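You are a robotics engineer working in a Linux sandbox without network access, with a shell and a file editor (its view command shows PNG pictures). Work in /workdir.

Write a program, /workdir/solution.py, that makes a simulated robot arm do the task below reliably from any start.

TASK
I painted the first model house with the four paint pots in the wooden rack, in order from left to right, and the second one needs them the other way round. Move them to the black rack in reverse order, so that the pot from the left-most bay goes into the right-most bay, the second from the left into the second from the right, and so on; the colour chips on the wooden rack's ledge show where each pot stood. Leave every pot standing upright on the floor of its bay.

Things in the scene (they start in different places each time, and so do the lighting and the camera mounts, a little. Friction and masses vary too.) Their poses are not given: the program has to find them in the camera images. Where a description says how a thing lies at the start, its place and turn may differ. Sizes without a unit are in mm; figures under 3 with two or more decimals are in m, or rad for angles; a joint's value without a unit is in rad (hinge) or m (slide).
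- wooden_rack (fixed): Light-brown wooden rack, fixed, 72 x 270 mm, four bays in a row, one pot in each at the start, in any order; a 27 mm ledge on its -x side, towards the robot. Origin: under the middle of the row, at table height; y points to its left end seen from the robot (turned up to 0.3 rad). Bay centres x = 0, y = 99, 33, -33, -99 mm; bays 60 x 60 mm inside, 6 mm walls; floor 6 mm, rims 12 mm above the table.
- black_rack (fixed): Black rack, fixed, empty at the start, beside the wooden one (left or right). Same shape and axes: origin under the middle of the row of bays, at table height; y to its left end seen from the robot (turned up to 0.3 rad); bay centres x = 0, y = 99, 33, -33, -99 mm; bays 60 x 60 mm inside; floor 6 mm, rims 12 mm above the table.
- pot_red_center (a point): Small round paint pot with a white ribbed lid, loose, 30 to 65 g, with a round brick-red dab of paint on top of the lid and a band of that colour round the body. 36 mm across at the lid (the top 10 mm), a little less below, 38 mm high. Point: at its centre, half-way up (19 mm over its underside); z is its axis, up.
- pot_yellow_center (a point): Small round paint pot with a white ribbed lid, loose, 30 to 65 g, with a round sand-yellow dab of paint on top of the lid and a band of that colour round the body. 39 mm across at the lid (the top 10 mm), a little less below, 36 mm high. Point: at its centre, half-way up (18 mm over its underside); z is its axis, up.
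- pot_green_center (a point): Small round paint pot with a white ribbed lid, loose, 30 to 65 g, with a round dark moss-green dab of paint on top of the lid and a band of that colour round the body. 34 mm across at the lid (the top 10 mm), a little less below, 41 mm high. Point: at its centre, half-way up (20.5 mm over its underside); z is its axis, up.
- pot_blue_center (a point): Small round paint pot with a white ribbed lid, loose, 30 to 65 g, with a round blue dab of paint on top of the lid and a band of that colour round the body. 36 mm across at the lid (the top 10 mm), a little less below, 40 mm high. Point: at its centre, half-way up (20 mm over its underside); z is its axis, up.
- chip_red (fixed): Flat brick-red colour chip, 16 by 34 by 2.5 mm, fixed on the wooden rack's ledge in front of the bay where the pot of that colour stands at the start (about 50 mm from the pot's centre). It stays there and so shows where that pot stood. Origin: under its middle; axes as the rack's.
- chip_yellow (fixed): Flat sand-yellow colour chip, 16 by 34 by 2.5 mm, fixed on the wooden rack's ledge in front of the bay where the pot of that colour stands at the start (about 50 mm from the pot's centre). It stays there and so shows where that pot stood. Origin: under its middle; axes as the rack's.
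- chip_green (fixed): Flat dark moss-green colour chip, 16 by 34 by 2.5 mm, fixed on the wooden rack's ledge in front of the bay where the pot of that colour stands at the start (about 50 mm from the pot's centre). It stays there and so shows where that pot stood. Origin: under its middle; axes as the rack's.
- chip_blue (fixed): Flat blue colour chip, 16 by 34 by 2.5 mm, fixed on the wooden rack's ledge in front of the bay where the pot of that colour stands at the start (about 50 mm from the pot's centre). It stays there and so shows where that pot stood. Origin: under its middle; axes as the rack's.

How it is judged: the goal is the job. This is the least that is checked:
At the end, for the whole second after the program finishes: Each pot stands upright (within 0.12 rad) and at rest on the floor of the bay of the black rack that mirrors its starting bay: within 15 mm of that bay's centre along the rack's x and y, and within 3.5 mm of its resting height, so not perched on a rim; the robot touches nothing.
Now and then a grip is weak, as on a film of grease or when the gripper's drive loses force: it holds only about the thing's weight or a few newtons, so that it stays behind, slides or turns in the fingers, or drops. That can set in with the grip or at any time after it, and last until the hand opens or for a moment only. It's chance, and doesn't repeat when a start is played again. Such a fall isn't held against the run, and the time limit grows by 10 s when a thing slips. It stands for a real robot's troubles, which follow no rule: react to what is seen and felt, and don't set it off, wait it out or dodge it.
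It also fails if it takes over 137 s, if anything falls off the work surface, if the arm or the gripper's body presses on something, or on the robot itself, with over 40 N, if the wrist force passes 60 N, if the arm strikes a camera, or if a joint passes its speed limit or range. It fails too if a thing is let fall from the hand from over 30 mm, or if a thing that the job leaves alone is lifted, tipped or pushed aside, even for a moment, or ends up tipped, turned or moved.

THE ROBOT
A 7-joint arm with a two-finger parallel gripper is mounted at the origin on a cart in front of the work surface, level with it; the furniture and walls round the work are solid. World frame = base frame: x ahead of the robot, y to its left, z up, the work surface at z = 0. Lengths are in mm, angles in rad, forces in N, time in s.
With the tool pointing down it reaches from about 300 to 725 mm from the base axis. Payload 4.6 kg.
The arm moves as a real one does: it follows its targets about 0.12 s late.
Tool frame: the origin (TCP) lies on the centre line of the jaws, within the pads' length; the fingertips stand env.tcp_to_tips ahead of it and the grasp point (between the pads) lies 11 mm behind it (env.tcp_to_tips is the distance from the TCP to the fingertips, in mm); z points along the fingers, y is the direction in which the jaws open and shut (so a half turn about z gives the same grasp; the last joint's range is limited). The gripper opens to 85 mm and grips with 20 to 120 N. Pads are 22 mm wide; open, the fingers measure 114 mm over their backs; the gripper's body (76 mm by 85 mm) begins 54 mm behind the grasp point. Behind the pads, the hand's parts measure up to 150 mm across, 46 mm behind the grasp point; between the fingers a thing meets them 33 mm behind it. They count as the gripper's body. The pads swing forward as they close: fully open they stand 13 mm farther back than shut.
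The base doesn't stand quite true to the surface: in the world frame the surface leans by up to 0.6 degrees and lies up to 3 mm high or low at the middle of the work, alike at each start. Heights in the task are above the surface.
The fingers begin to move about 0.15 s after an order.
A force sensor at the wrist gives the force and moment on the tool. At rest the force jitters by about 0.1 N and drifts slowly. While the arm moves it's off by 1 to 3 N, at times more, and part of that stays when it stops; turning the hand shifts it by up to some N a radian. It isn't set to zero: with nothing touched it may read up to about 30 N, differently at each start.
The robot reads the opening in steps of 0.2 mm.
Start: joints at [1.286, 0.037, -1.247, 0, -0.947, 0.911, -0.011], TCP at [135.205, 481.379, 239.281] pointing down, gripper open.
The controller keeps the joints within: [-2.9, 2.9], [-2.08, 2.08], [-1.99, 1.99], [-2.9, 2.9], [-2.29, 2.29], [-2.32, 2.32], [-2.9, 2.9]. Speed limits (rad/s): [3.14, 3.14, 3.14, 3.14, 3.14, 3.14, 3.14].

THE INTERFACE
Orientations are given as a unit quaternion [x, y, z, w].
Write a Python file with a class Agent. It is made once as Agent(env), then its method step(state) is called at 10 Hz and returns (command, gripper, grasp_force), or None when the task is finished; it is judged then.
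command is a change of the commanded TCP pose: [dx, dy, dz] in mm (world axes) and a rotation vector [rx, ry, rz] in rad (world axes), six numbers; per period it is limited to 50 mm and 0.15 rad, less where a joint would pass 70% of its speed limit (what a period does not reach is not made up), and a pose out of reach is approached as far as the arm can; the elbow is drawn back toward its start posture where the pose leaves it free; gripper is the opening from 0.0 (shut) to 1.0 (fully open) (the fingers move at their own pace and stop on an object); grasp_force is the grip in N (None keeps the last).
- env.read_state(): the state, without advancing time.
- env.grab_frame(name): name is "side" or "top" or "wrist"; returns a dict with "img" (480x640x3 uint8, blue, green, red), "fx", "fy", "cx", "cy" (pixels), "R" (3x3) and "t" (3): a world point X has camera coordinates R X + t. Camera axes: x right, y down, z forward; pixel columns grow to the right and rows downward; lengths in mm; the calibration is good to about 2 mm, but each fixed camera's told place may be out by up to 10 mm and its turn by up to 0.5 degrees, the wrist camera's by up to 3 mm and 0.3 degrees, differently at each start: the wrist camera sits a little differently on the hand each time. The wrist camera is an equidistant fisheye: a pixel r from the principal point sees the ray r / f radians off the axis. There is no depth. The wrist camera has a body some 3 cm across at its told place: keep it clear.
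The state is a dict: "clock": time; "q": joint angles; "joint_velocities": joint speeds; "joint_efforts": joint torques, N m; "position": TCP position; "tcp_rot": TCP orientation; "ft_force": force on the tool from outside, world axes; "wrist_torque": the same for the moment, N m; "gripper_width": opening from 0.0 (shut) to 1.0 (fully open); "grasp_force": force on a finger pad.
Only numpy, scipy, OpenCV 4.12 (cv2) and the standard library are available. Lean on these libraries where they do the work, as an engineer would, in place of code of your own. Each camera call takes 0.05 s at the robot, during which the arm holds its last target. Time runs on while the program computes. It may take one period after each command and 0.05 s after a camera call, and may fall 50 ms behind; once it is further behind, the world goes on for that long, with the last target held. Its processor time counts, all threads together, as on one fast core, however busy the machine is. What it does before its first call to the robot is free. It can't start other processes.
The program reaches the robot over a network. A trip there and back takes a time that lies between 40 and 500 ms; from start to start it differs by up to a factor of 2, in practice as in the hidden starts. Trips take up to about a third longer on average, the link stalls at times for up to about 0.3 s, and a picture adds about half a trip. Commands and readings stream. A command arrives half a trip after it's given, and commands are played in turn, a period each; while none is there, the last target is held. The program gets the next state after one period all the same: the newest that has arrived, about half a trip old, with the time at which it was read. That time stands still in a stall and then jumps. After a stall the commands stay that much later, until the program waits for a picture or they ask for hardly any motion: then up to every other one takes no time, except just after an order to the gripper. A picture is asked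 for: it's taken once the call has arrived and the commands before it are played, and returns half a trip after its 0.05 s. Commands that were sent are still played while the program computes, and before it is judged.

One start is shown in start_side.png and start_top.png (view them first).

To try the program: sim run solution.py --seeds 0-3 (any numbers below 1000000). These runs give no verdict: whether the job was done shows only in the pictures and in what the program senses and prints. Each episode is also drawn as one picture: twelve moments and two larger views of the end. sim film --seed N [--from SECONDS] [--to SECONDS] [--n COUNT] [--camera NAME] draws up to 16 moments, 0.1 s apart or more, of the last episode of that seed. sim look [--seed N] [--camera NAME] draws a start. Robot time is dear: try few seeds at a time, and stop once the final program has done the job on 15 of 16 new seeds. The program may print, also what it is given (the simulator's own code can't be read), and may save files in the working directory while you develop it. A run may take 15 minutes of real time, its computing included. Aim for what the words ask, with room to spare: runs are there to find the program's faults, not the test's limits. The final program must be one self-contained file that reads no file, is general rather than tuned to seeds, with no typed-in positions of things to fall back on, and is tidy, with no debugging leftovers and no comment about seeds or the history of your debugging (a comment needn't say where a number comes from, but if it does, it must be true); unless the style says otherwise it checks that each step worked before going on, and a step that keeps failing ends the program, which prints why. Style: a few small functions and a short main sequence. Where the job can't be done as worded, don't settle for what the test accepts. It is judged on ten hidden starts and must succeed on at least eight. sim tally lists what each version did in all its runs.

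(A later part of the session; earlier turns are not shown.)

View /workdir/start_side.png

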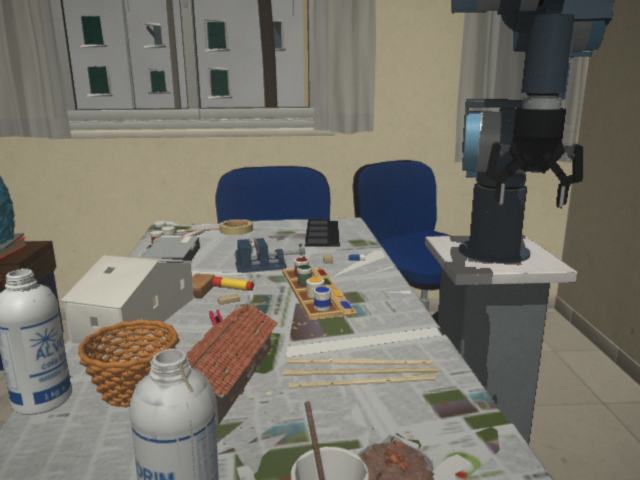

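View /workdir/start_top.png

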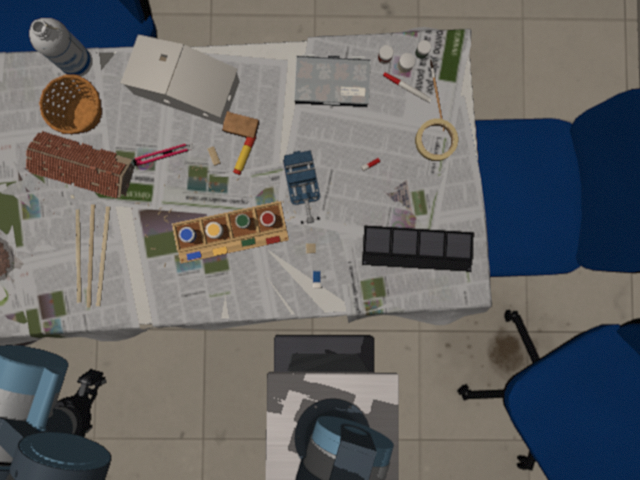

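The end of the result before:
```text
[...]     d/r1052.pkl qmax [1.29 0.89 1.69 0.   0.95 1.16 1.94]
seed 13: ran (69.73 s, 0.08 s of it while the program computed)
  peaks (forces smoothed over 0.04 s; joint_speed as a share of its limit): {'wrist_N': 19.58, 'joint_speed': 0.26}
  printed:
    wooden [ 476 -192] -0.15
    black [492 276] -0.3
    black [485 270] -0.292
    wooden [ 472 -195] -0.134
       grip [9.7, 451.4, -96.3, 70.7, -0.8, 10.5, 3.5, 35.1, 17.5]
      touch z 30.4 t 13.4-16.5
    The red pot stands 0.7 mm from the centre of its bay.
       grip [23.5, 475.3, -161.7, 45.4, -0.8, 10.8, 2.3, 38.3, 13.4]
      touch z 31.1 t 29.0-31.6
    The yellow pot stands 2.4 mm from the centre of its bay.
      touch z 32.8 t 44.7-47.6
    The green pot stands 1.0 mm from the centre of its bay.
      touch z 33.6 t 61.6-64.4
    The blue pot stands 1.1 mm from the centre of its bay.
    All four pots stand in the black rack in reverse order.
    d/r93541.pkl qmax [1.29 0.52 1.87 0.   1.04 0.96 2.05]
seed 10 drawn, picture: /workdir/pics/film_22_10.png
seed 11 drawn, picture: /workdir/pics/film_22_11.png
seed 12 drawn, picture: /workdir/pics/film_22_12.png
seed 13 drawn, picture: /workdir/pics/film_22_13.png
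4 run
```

```bash
cd /workdir; python3 -c "
import pickle,numpy as np,cv2
np.set_printoptions(precision=1,suppress=True,linewidth=170)
for n in (16074,8382):
  F,L=pickle.load(open(f'd/r{n}.pkl','rb'));i=np.linalg.norm(L[:,4:7]-L[0,4:7],axis=1).argmax();print(L[i-5:i+3,:10])
F,L=pickle.load(open('d/r87466.pkl','rb'));print(L[(L[:,0]>28.3)&(L[:,0]<29.5),:10])
F,L=pickle.load(open('d/r1052.pkl','rb'));cv2.imwrite('m.png',np.hstack([f['img'] for f in F[-3:]]))"; cat solution.py
```

View /workdir/pics/film_22_12.png

View /workdir/m.png

```text
[[ 70.7 409.2 -84.8  27.8   1.7   7.5   4.3  32.8  24.9   0. ]
 [ 70.8 409.2 -84.8  27.3   1.6   7.5   4.7  32.8  24.9   0. ]
 [ 70.9 409.3 -84.8  27.1  -1.7   7.3  16.6  32.8  25.6   0. ]
 [ 71.  409.4 -84.8  27.   -4.5   7.7  26.2  32.8  26.3  62. ]
 [ 71.1 409.5 -84.9  27.   -6.1   8.4  32.4  32.8  26.7  62. ]
 [ 71.2 409.6 -84.9  26.9  -6.9   8.7  35.2  32.8  26.9  62. ]
 [ 71.3 409.6 -84.9  26.1   1.9   7.7   4.9  42.4   0.   62. ]
 [ 71.4 409.4 -84.9  25.7   1.8   8.    4.9  57.    0.   62. ]]
[[ 70.2 491.8 -49.   28.6  -3.6   1.9  -2.6  38.   25.1   0. ]
 [ 70.3 491.7 -49.   28.1  -3.8   1.8  -2.4  38.   25.1   0. ]
 [ 70.4 491.8 -49.   27.9  -6.5   2.4   7.4  38.   25.7   0. ]
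 [ 70.5 491.8 -49.   27.8  -9.1   2.6  15.5  38.   26.3  62. ]
 [ 70.6 491.8 -49.   27.8 -11.2   3.   21.1  38.   26.7  62. ]
 [ 70.7 491.9 -49.   27.8 -11.9   3.2  23.1  38.   26.8  62. ]
 [ 70.8 492.3 -49.1  27.1  -3.1   2.3  -2.2  44.9   0.   62. ]
 [ 70.9 491.9 -49.   26.5  -3.8   2.   -2.1  59.6   0.   62. ]]
[[ 28.3 351.7 -58.8  18.6   1.2  -4.8   0.6  55.    0.    0. ]
 [ 28.4 351.8 -58.7  18.7   1.2  -4.4   0.3  48.    0.    0. ]
 [ 28.5 351.8 -58.8  18.8   0.2  -4.9   4.   37.6  25.6   0. ]
 [ 28.6 351.8 -58.8  18.9   0.6  -4.7   3.3  37.6  25.6   0. ]
 [ 28.7 351.8 -58.8  18.9   0.8  -4.6   2.5  37.6  25.5   0. ]
 [ 28.8 351.8 -58.8  18.9   1.   -4.3   0.5  38.8   2.9   0. ]
 [ 28.9 351.7 -58.8  19.5   1.3  -4.7   0.2  38.8   2.8   0. ]
 [ 29.  351.7 -58.7  22.2   1.3  -4.6  -0.5  38.8   2.8   0. ]
 [ 29.1 351.7 -58.8  28.5   1.3  -4.3  -0.1  38.8   2.7   0. ]
 [ 29.2 351.8 -58.8  36.4   0.5  -4.3   0.1  38.6   1.    0. ]
 [ 29.3 351.8 -58.9  47.2   1.2  -4.7   0.6  24.3   0.    0. ]
 [ 29.4 351.9 -58.9  59.5   1.6  -4.4   0.5   7.    0.    0. ]]
"""Move four paint pots from the wooden rack to the black rack in reverse order.

The top camera finds the racks roughly; the wrist camera measures them and the dabs of
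paint on the lids. Motions are generators that yield one command per period. Units: mm, rad, N, s.
"""
from collections import deque, namedtuple

import cv2
import numpy as np
from scipy.spatial.transform import Rotation

cv2.setNumThreads(1)

Pot = namedtuple("Pot", "name width height hue hue_range")
Rack = namedtuple("Rack", "xy yaw")
Dab = namedtuple("Dab", "unevenness centre normal size eye")    # size: as seen, over the true one
POTS = [Pot("red", 36, 38, 0, 8), Pot("yellow", 39, 36, 25, 10),
        Pot("green", 34, 41, 65, 28), Pot("blue", 36, 40, 113, 13)]
DAB = 28.0                      # diameter of the paint on a lid
BAYS = (99, 33, -33, -99)       # bay centres along a rack, left to right
FLOOR, RIM = 6, 12
LANE = 85                       # pots are carried this far in front of the rows
WORKSPACE = (500, 0), (320, 640)    # centre and half size of the area searched for the racks
SURVEY_Z, HOVER_Z, CARRY_Z, GRIP_Z = 230, 95, 70, 29    # TCP heights
INNER_REACH, WRIST_LENGTH = 270, 360    # least radius of the wrist from the base; wrist to TCP
RELEASE_YAW, RELEASE_LEAN = 1.9, 0.88   # standing a pot up, the hand leans roughly along the row
OPENING, FULLY_OPEN = 62, 85
GRIP_FORCE = 25
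PERIOD = 0.1
ATTEMPTS = 6
# Axes of the planes in which a lid may lie; the third is the pot's axis.
STANDING = [np.eye(3)]
LYING = Rotation.from_euler("yz", [(pitch, heading) for pitch in (75, 90, 105)
                                   for heading in range(0, 360, 6)], degrees=True).as_matrix()


class Failure(Exception):
    """A step that cannot be completed."""


# ---------------------------------------------------------------- geometry

def on_rack(rack, x, y):
    """World xy of a point given in the rack's axes."""
    c, s = np.cos(rack.yaw), np.sin(rack.yaw)
    return rack.xy + [c * x - s * y, s * x + c * y]


def heading(angle):
    return np.array([np.cos(angle), np.sin(angle), 0])


def bearing_of(vector):
    return np.arctan2(vector[1], vector[0])


def tool(yaw, lean=0):
    """Tool pointing down with the camera on the side yaw, then leant over to that side."""
    return Rotation.from_euler("xyz", [np.pi, lean, yaw])


def across(rack):
    """Tool pointing down, jaws across the row of bays and so clear of neighbouring pots."""
    return tool(rack.yaw + np.pi / 2)


def project(frame, points):
    """Pixels at which world points are seen."""
    p = points @ frame["R"].T + frame["t"]
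    r = np.hypot(p[..., :1], p[..., 1:2]) + 1e-9
    scale = np.arctan2(r, p[..., 2:]) / r if frame["fisheye"] else 1 / p[..., 2:]
    return np.float32(p[..., :2] * scale * [frame["fx"], frame["fy"]] + [frame["cx"], frame["cy"]])


def rays_through(frame, pixels):
    """World directions seen by pixels of the wrist camera."""
    p = (pixels - [frame["cx"], frame["cy"]]) / [frame["fx"], frame["fy"]]
    angle = np.linalg.norm(p, axis=1, keepdims=True)
    return np.c_[p * np.sinc(angle / np.pi), np.cos(angle)] @ frame["R"]


def triangulate(a, b):
    """The point at which two sightings of a dab cross."""
    rays = np.column_stack([a.centre - a.eye, b.eye - b.centre])
    return a.eye + rays[:, 0] * np.linalg.lstsq(rays, b.eye - a.eye, rcond=None)[0][0]


def route(start, wooden, black, bay):
    """Waypoints to a bay of the black rack that pass in front of the racks and the other pots."""
    entry, goal = on_rack(black, -LANE, bay), on_rack(black, 0, bay)
    if np.linalg.norm(goal - start) < 40:
        return [goal]
    for rack in (wooden, black):
        x, y, _ = Rotation.from_euler("z", -rack.yaw).apply([*(start - rack.xy), 0])
        if x > -LANE and abs(y) < 150:
            start = on_rack(rack, -LANE, y)
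    corners = [on_rack(rack, -LANE, y) for rack in (wooden, black) for y in (-145, 145)]
    corners = [c for c in corners if (c[1] - start[1]) * (c[1] - entry[1]) < 0]
    return [start, *sorted(corners, key=lambda c: abs(c[1] - start[1])), entry, goal]


# ---------------------------------------------------------------- vision

def rack_template(yaw, step, floor_value):
    """Plan view of a rack about its origin: 1 on walls and ledge, 0 around it."""
    u, v = np.ogrid[-120:120 + step:step, -168:168 + step:step]
    x, y = u * np.cos(yaw) + v * np.sin(yaw), v * np.cos(yaw) - u * np.sin(yaw)

    def box(x0, y0, half_x, half_y):
        return np.clip(np.minimum(half_x - abs(x - x0), half_y - abs(y - y0)) / step + 0.5, 0, 1)

    floors = sum(box(0, bay, 30, 30) for bay in BAYS)
    return np.float32(box(-13.5, 0, 49.5, 135) - (1 - floor_value) * floors)


def find_rack(frame, kind, centre, half_size, yaws, step):
    """Match the rack's shape against a plan view of the table with step mm to a pixel."""
    x, y = (c + np.arange(-h, h + step, step) for c, h in zip(centre, half_size))
    grid = np.stack(np.broadcast_arrays(x[:, None], y, RIM), -1)
    view = cv2.remap(frame["img"], project(frame, grid), None, cv2.INTER_LINEAR,
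                     borderMode=cv2.BORDER_REPLICATE)
    hue, saturation, value = cv2.split(cv2.cvtColor(view, cv2.COLOR_BGR2HSV))
    if kind == "wooden":
        likeness, floor_value = (hue > 5) & (hue < 28) & (saturation > 80), 1.0
    else:
        likeness, floor_value = np.clip(0.8 - value / np.median(value), 0, 1), 0.65
    matches = []
    for yaw in yaws:
        template = rack_template(yaw, step, floor_value)
        scores = cv2.matchTemplate(np.float32(likeness), template, cv2.TM_CCOEFF_NORMED)
        _, score, _, (col, row) = cv2.minMaxLoc(scores)
        origin = grid[row + template.shape[0] // 2, col + template.shape[1] // 2, :2]
        matches.append((score, Rack(origin, yaw)))
    score, rack = max(matches, key=lambda match: match[0])
    if score < 0.5:
        raise Failure(f"the {kind} rack is not to be seen")
    return rack


def colour_outlines(frame, pot):
    """Pixel outlines of the patches of the pot's colour, cut at several saturations to suit any light."""
    hsv = cv2.cvtColor(cv2.GaussianBlur(frame["img"], (0, 0), 0.8), cv2.COLOR_BGR2HSV)
    right_hue = abs((np.int16(hsv[..., 0]) - pot.hue + 90) % 180 - 90) <= pot.hue_range
    for saturation in (50, 70, 95, 125, 160):
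        mask = np.uint8(right_hue & (hsv[..., 1] > saturation))
        mask = cv2.morphologyEx(mask, cv2.MORPH_OPEN, np.ones((3, 3)))
        contours, _ = cv2.findContours(mask, cv2.RETR_LIST, cv2.CHAIN_APPROX_NONE)
        yield from (c[:, 0] for c in contours if cv2.contourArea(c, oriented=True) < -100)


def fit_dab(eye, rays, anchor, axes):
    """How an outline's rays meet the plane through anchor with the given axes."""
    points = rays @ axes
    points *= (anchor - eye) @ axes[:, 2] / points[:, 2:]
    middle = np.r_[cv2.fitEllipse(np.float32(points[:, :2]))[0], points[0, 2]]
    radii = np.linalg.norm(points - middle, axis=1)
    return Dab(radii.std() / radii.mean(), eye + axes @ middle, axes[:, 2], 2 * radii.mean() / DAB, eye)


def find_dab(frame, pot, near, radius, z=None, planes=STANDING):
    """The pot's dab within radius of near, at height z (by default as in a bay), or None."""
    z = FLOOR + pot.height if z is None else z
    eye, dabs = frame["eye"], []
    for outline in colour_outlines(frame, pot):
        rays = rays_through(frame, outline)
        sight = rays.mean(axis=0)
        anchor = eye + sight * (z - eye[2]) / sight[2]
        if np.linalg.norm(anchor[:2] - near) < radius:
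            dabs += [fit_dab(eye, rays, anchor, axes) for axes in planes if sight @ axes[:, 2] < -0.25]
    dabs = [dab for dab in dabs if dab.unevenness < 0.075 and 0.8 < dab.size < 1.2]
    return min(dabs, key=lambda dab: dab.unevenness, default=None)


def read_row(frame, wooden):
    """The pots in the wooden rack, left to right."""
    row = [[pot for pot in POTS if find_dab(frame, pot, on_rack(wooden, 0, bay), 28)] for bay in BAYS]
    if any(len(pots) != 1 for pots in row):
        raise Failure("the wooden rack does not show one pot in each bay")
    return [pots[0] for pots in row]


# ---------------------------------------------------------------- motion

class Arm:
    """The newest readings, the commanded pose and opening, and the basic motions."""

    def __init__(self, env):
        self.env = env
        self.state = env.read_state()
        self.position = np.array(self.state["position"])
        self.rotation = Rotation.from_quat(self.state["tcp_rot"])
        self.opening = FULLY_OPEN
        self.last_held = self.position[:2]
        self.camera_offset = self.rotation.inv().apply(self.look()["eye"] - self.position)

    def update(self, state):
        """Take the new readings and note where the fingers were last closed on something."""
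        self.state = state
        if self.opening == 0 and self.width > 25:
            self.last_held = np.array(state["position"][:2])

    @property
    def width(self):
        return self.state["gripper_width"] * FULLY_OPEN

    def holds(self, pot):
        return abs(self.width - pot.width) < 7

    def grip_share(self):
        """The share of the ordered grip force that the pads feel."""
        return self.state["grasp_force"] / GRIP_FORCE

    def look(self, camera="wrist"):
        frame = self.env.grab_frame(camera)
        R = np.asarray(frame["R"])
        return dict(frame, R=R, eye=-R.T @ frame["t"], fisheye=camera == "wrist")

    def command(self, position, rotation):
        change = np.r_[position - self.position, (rotation * self.rotation.inv()).as_rotvec()]
        self.position, self.rotation = position, rotation
        return change, self.opening / FULLY_OPEN, GRIP_FORCE

    def wait(self, seconds, until=lambda: False):
        for _ in range(round(seconds / PERIOD)):
            if until():
                break
            yield self.command(self.position, self.rotation)
        return until()

    def settle(self):
        def arrived():
            turn = Rotation.from_quat(self.state["tcp_rot"]) * self.rotation.inv()
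            return np.linalg.norm(self.state["position"] - self.position) < 1.2 and turn.magnitude() < 0.01

        if not (yield from self.wait(3, arrived)):
            raise Failure(f"the arm does not reach {self.position.round()}")

    def move(self, *waypoints, rotation=None, speed=200, until=lambda: False):
        """Follow the waypoints, smoothed by a moving average; brake early once until() holds."""
        points, start = np.vstack([self.position, *waypoints]), self.rotation
        turn = np.zeros(3) if rotation is None else (rotation * start.inv()).as_rotvec()
        lengths = np.r_[0, np.cumsum(np.linalg.norm(np.diff(points, axis=0), axis=1) + 1e-6)]
        count = int(max(lengths[-1] / speed, np.linalg.norm(turn) / 0.8) / PERIOD) + 1
        recent, done = deque([np.r_[points[0], 0]] * 4, maxlen=4), 0
        while done == 0 or np.any(recent[0] != recent[-1]):
            if done == 0 or (done < count and not until()):
                done += 1
            share = done / count
            recent.append(np.r_[[np.interp(share * lengths[-1], lengths, p) for p in points.T], share])
            pose = np.mean(recent, axis=0)
            yield self.command(pose[:3], Rotation.from_rotvec(pose[3] * turn) * start)
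        yield from self.settle()

    def touch_down(self, lowest_z):
        """Lower until the wrist feels support, of which a weak grip passes on only a little.

        The command leads the measured height only slightly, which bounds the force
        however late the readings are.
        """
        forces = []
        for _ in range(round(20 / PERIOD)):
            z = self.state["position"][2]
            forces.append(self.state["ft_force"][2])
            support = min(forces[-2:]) - np.median(forces[-20:])
            if support > (3 if self.grip_share() > 0.9 else 0.9) or z < lowest_z:
                return
            target = max(z - 1.6, self.position[2] - 0.8)
            yield self.command(np.r_[self.position[:2], target], self.rotation)
        raise Failure("the arm does not come down")

    def close(self):
        self.opening = 0
        yield from self.wait(1.5, lambda: self.grip_share() > 0.5)
        yield from self.wait(0.2)

    def open(self, opening=OPENING):
        self.opening = opening
        yield from self.wait(1.5, lambda: self.width > opening - 2)
        if self.width < max(pot.width for pot in POTS) + 2:
            raise Failure("the gripper does not open")


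# ---------------------------------------------------------------- the job

def survey(arm, kind, rough):
    """Measure a rack from above with the wrist camera; returns it and the picture."""
    yield from arm.move([*on_rack(rough, 0, -20), SURVEY_Z], rotation=across(rough), speed=350)
    frame = arm.look()
    return find_rack(frame, kind, rough.xy, (160, 208), rough.yaw + np.arange(-5, 6) * 0.008, 1), frame


def locate_standing(arm, pot, near, rotation):
    """Look down on a place, from higher up if need be; returns where the pot stands, or None."""
    for z in (HOVER_Z, SURVEY_Z):
        yield from arm.move([*near, z], rotation=rotation, speed=300)
        dab = find_dab(arm.look(), pot, near, 200)
        if dab:
            return dab.centre[:2]
    return None


def peek(arm, pot, near, radius, bearing):
    """Look aslant from the bearing for a lying pot's dab. The hand leans only sideways, to stay in reach."""
    outward = bearing_of(near)
    rotation = tool(outward + np.pi / 2, 0.4 * max(np.sin(bearing - outward), -0.6))
    position = [*near, SURVEY_Z] + 135 * heading(bearing) - rotation.apply(arm.camera_offset)
    position[:2] *= max(1, INNER_REACH / np.linalg.norm(position[:2]))
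    yield from arm.move(position, rotation=rotation, speed=250)
    return find_dab(arm.look(), pot, near, radius, pot.width / 2, LYING)


def locate_lying(arm, pot, near):
    """Look round a place for the toppled pot; returns its lid's centre and the bearing it faces."""
    for bearing in np.radians([180, 120, 240, 300, 0, 60]):
        dab = yield from peek(arm, pot, near + 50 * heading(bearing)[:2], 250, bearing)
        if dab:
            a = yield from peek(arm, pot, dab.centre[:2], 30, bearing_of(dab.normal) - 0.45)
            b = a and (yield from peek(arm, pot, a.centre[:2], 30, bearing_of(dab.normal) + 0.45))
            if b:
                return triangulate(b, a), bearing_of(a.normal + b.normal)
    raise Failure(f"the {pot.name} pot is not to be seen, standing or lying")


def stand_up(arm, pot, lid, facing, goal):
    """Grip the lying pot aslant by its lid, swing the hand over and set it down nearly upright."""
    outward = np.cos(facing - bearing_of(lid))
    room = (np.linalg.norm(lid[:2]) - INNER_REACH) / WRIST_LENGTH
    lean = np.arcsin(np.clip(room / max(-outward, 0.01), 0, 0.5))
    side = 1 if outward < 0.3 else -1    # of the two equal grasps, one that the last joint reaches
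    yaw = bearing_of(-side * heading(facing))
    detour = [tool(0)] if yaw < -0.6 else []    # the short way round may meet the last joint's stop
    grip = lid - 8 * heading(facing)
    above = np.r_[grip[:2], HOVER_Z + 15]
    yield from arm.open(pot.width + 16)
    for rotation in detour + [tool(yaw, -side * lean)]:
        yield from arm.move(above, rotation=rotation)
    yield from arm.move(grip + [0, 0, 22], speed=100)
    yield from arm.touch_down(grip[2] - 1)
    yield from arm.move(arm.position + [0, 0, 3])
    yield from arm.close()
    for rotation in [arm.rotation] + detour:
        yield from arm.move(above, rotation=rotation, speed=120)
    yield from arm.move([*goal, above[2]], rotation=tool(RELEASE_YAW, side * RELEASE_LEAN),
                        until=lambda: not arm.holds(pot))
    if arm.holds(pot):
        yield from arm.move([*goal, FLOOR + pot.height + 8], speed=100)
        yield from arm.touch_down(GRIP_Z - 4)


def pick(arm, pot, xy):
    """Grip the standing pot and lift it, or put it back if the grip gives; tells whether it is up."""
    def slipping():
        return not arm.holds(pot) or arm.grip_share() < 0.3

    yield from arm.move([*xy, HOVER_Z - 10], [*xy, GRIP_Z], speed=100)
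    yield from arm.close()
    if slipping():
        return False
    yield from arm.move([*xy, CARRY_Z], speed=80, until=slipping)
    if not slipping():
        return True
    if arm.holds(pot):
        yield from arm.touch_down(GRIP_Z)
    return False


def carry(arm, pot, waypoints, rotation):
    """Take the pot along the waypoints, stopping if it is lost; tells whether it is still held."""
    yield from arm.move(*([*xy, CARRY_Z] for xy in waypoints), rotation=rotation,
                        until=lambda: not arm.holds(pot))
    return arm.holds(pot)


def place(arm, pot, goal):
    """See how the pot sits in the fingers, centre it on the goal and set it down."""
    lid = arm.position + [0, 0, FLOOR + pot.height - GRIP_Z]
    dab = find_dab(arm.look(), pot, lid[:2], 30, lid[2])
    if dab:
        offset = dab.eye + (dab.centre - dab.eye) / dab.size - lid
        yield from arm.move([*(goal - offset[:2]), GRIP_Z + 13 - min(offset[2], 0)], speed=60)
    if arm.holds(pot):
        yield from arm.touch_down(GRIP_Z - 8)


def transfer(arm, pot, near, rotation, wooden, black, bay):
    """Move one pot, trying again from wherever it is until it is seen standing in its bay."""
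    goal = on_rack(black, 0, bay)
    for attempt in range(ATTEMPTS + 1):
        xy = yield from locate_standing(arm, pot, near, rotation)
        if xy is not None and np.linalg.norm(xy - goal) < 5:
            print(f"The {pot.name} pot stands {np.linalg.norm(xy - goal):.1f} mm from the centre of its bay.")
            return
        if attempt == ATTEMPTS:
            raise Failure(f"the {pot.name} pot is not in its bay after {ATTEMPTS} attempts")
        if xy is None:
            print(f"The {pot.name} pot is not seen standing; looking for it on its side.")
            lid, facing = yield from locate_lying(arm, pot, near)
            yield from stand_up(arm, pot, lid, facing, goal)
        elif not (yield from pick(arm, pot, xy)):
            print(f"The grip on the {pot.name} pot gave way.")
        elif not (yield from carry(arm, pot, route(xy, wooden, black, bay), across(black))):
            print(f"The {pot.name} pot fell on the way.")
        else:
            yield from place(arm, pot, goal)
        near = arm.last_held
        rotation = across(min(wooden, black, key=lambda rack: np.linalg.norm(rack.xy - near)))
        yield from arm.open()
        yield from arm.move([*arm.position[:2], HOVER_Z], speed=150)


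def job(arm):
    top = arm.look("top")
    wooden, black = (find_rack(top, kind, *WORKSPACE, np.arange(-12, 13) * 0.03, 4)
                     for kind in ("wooden", "black"))
    black, _ = yield from survey(arm, "black", black)
    wooden, frame = yield from survey(arm, "wooden", wooden)
    moves = list(zip(read_row(frame, wooden), BAYS, reversed(BAYS)))
    yield from arm.open()
    for pot, start, bay in moves:
        yield from transfer(arm, pot, on_rack(wooden, 0, start), across(wooden), wooden, black, bay)
    yield from arm.move([*on_rack(black, 0, -20), SURVEY_Z], rotation=across(black), speed=350)
    frame = arm.look()
    for pot, _, bay in moves:
        if not find_dab(frame, pot, on_rack(black, 0, bay), 8):
            yield from transfer(arm, pot, on_rack(black, 0, bay), across(black), wooden, black, bay)
    print("All four pots stand in the black rack in reverse order.")


class Agent:
    def __init__(self, env):
        self.arm = Arm(env)
        self.job = job(self.arm)

    def step(self, state):
        self.arm.update(state)
        try:
            return next(self.job, None)
        except Failure as failure:
            print(f"Stopped: {failure}.")
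            return None
```

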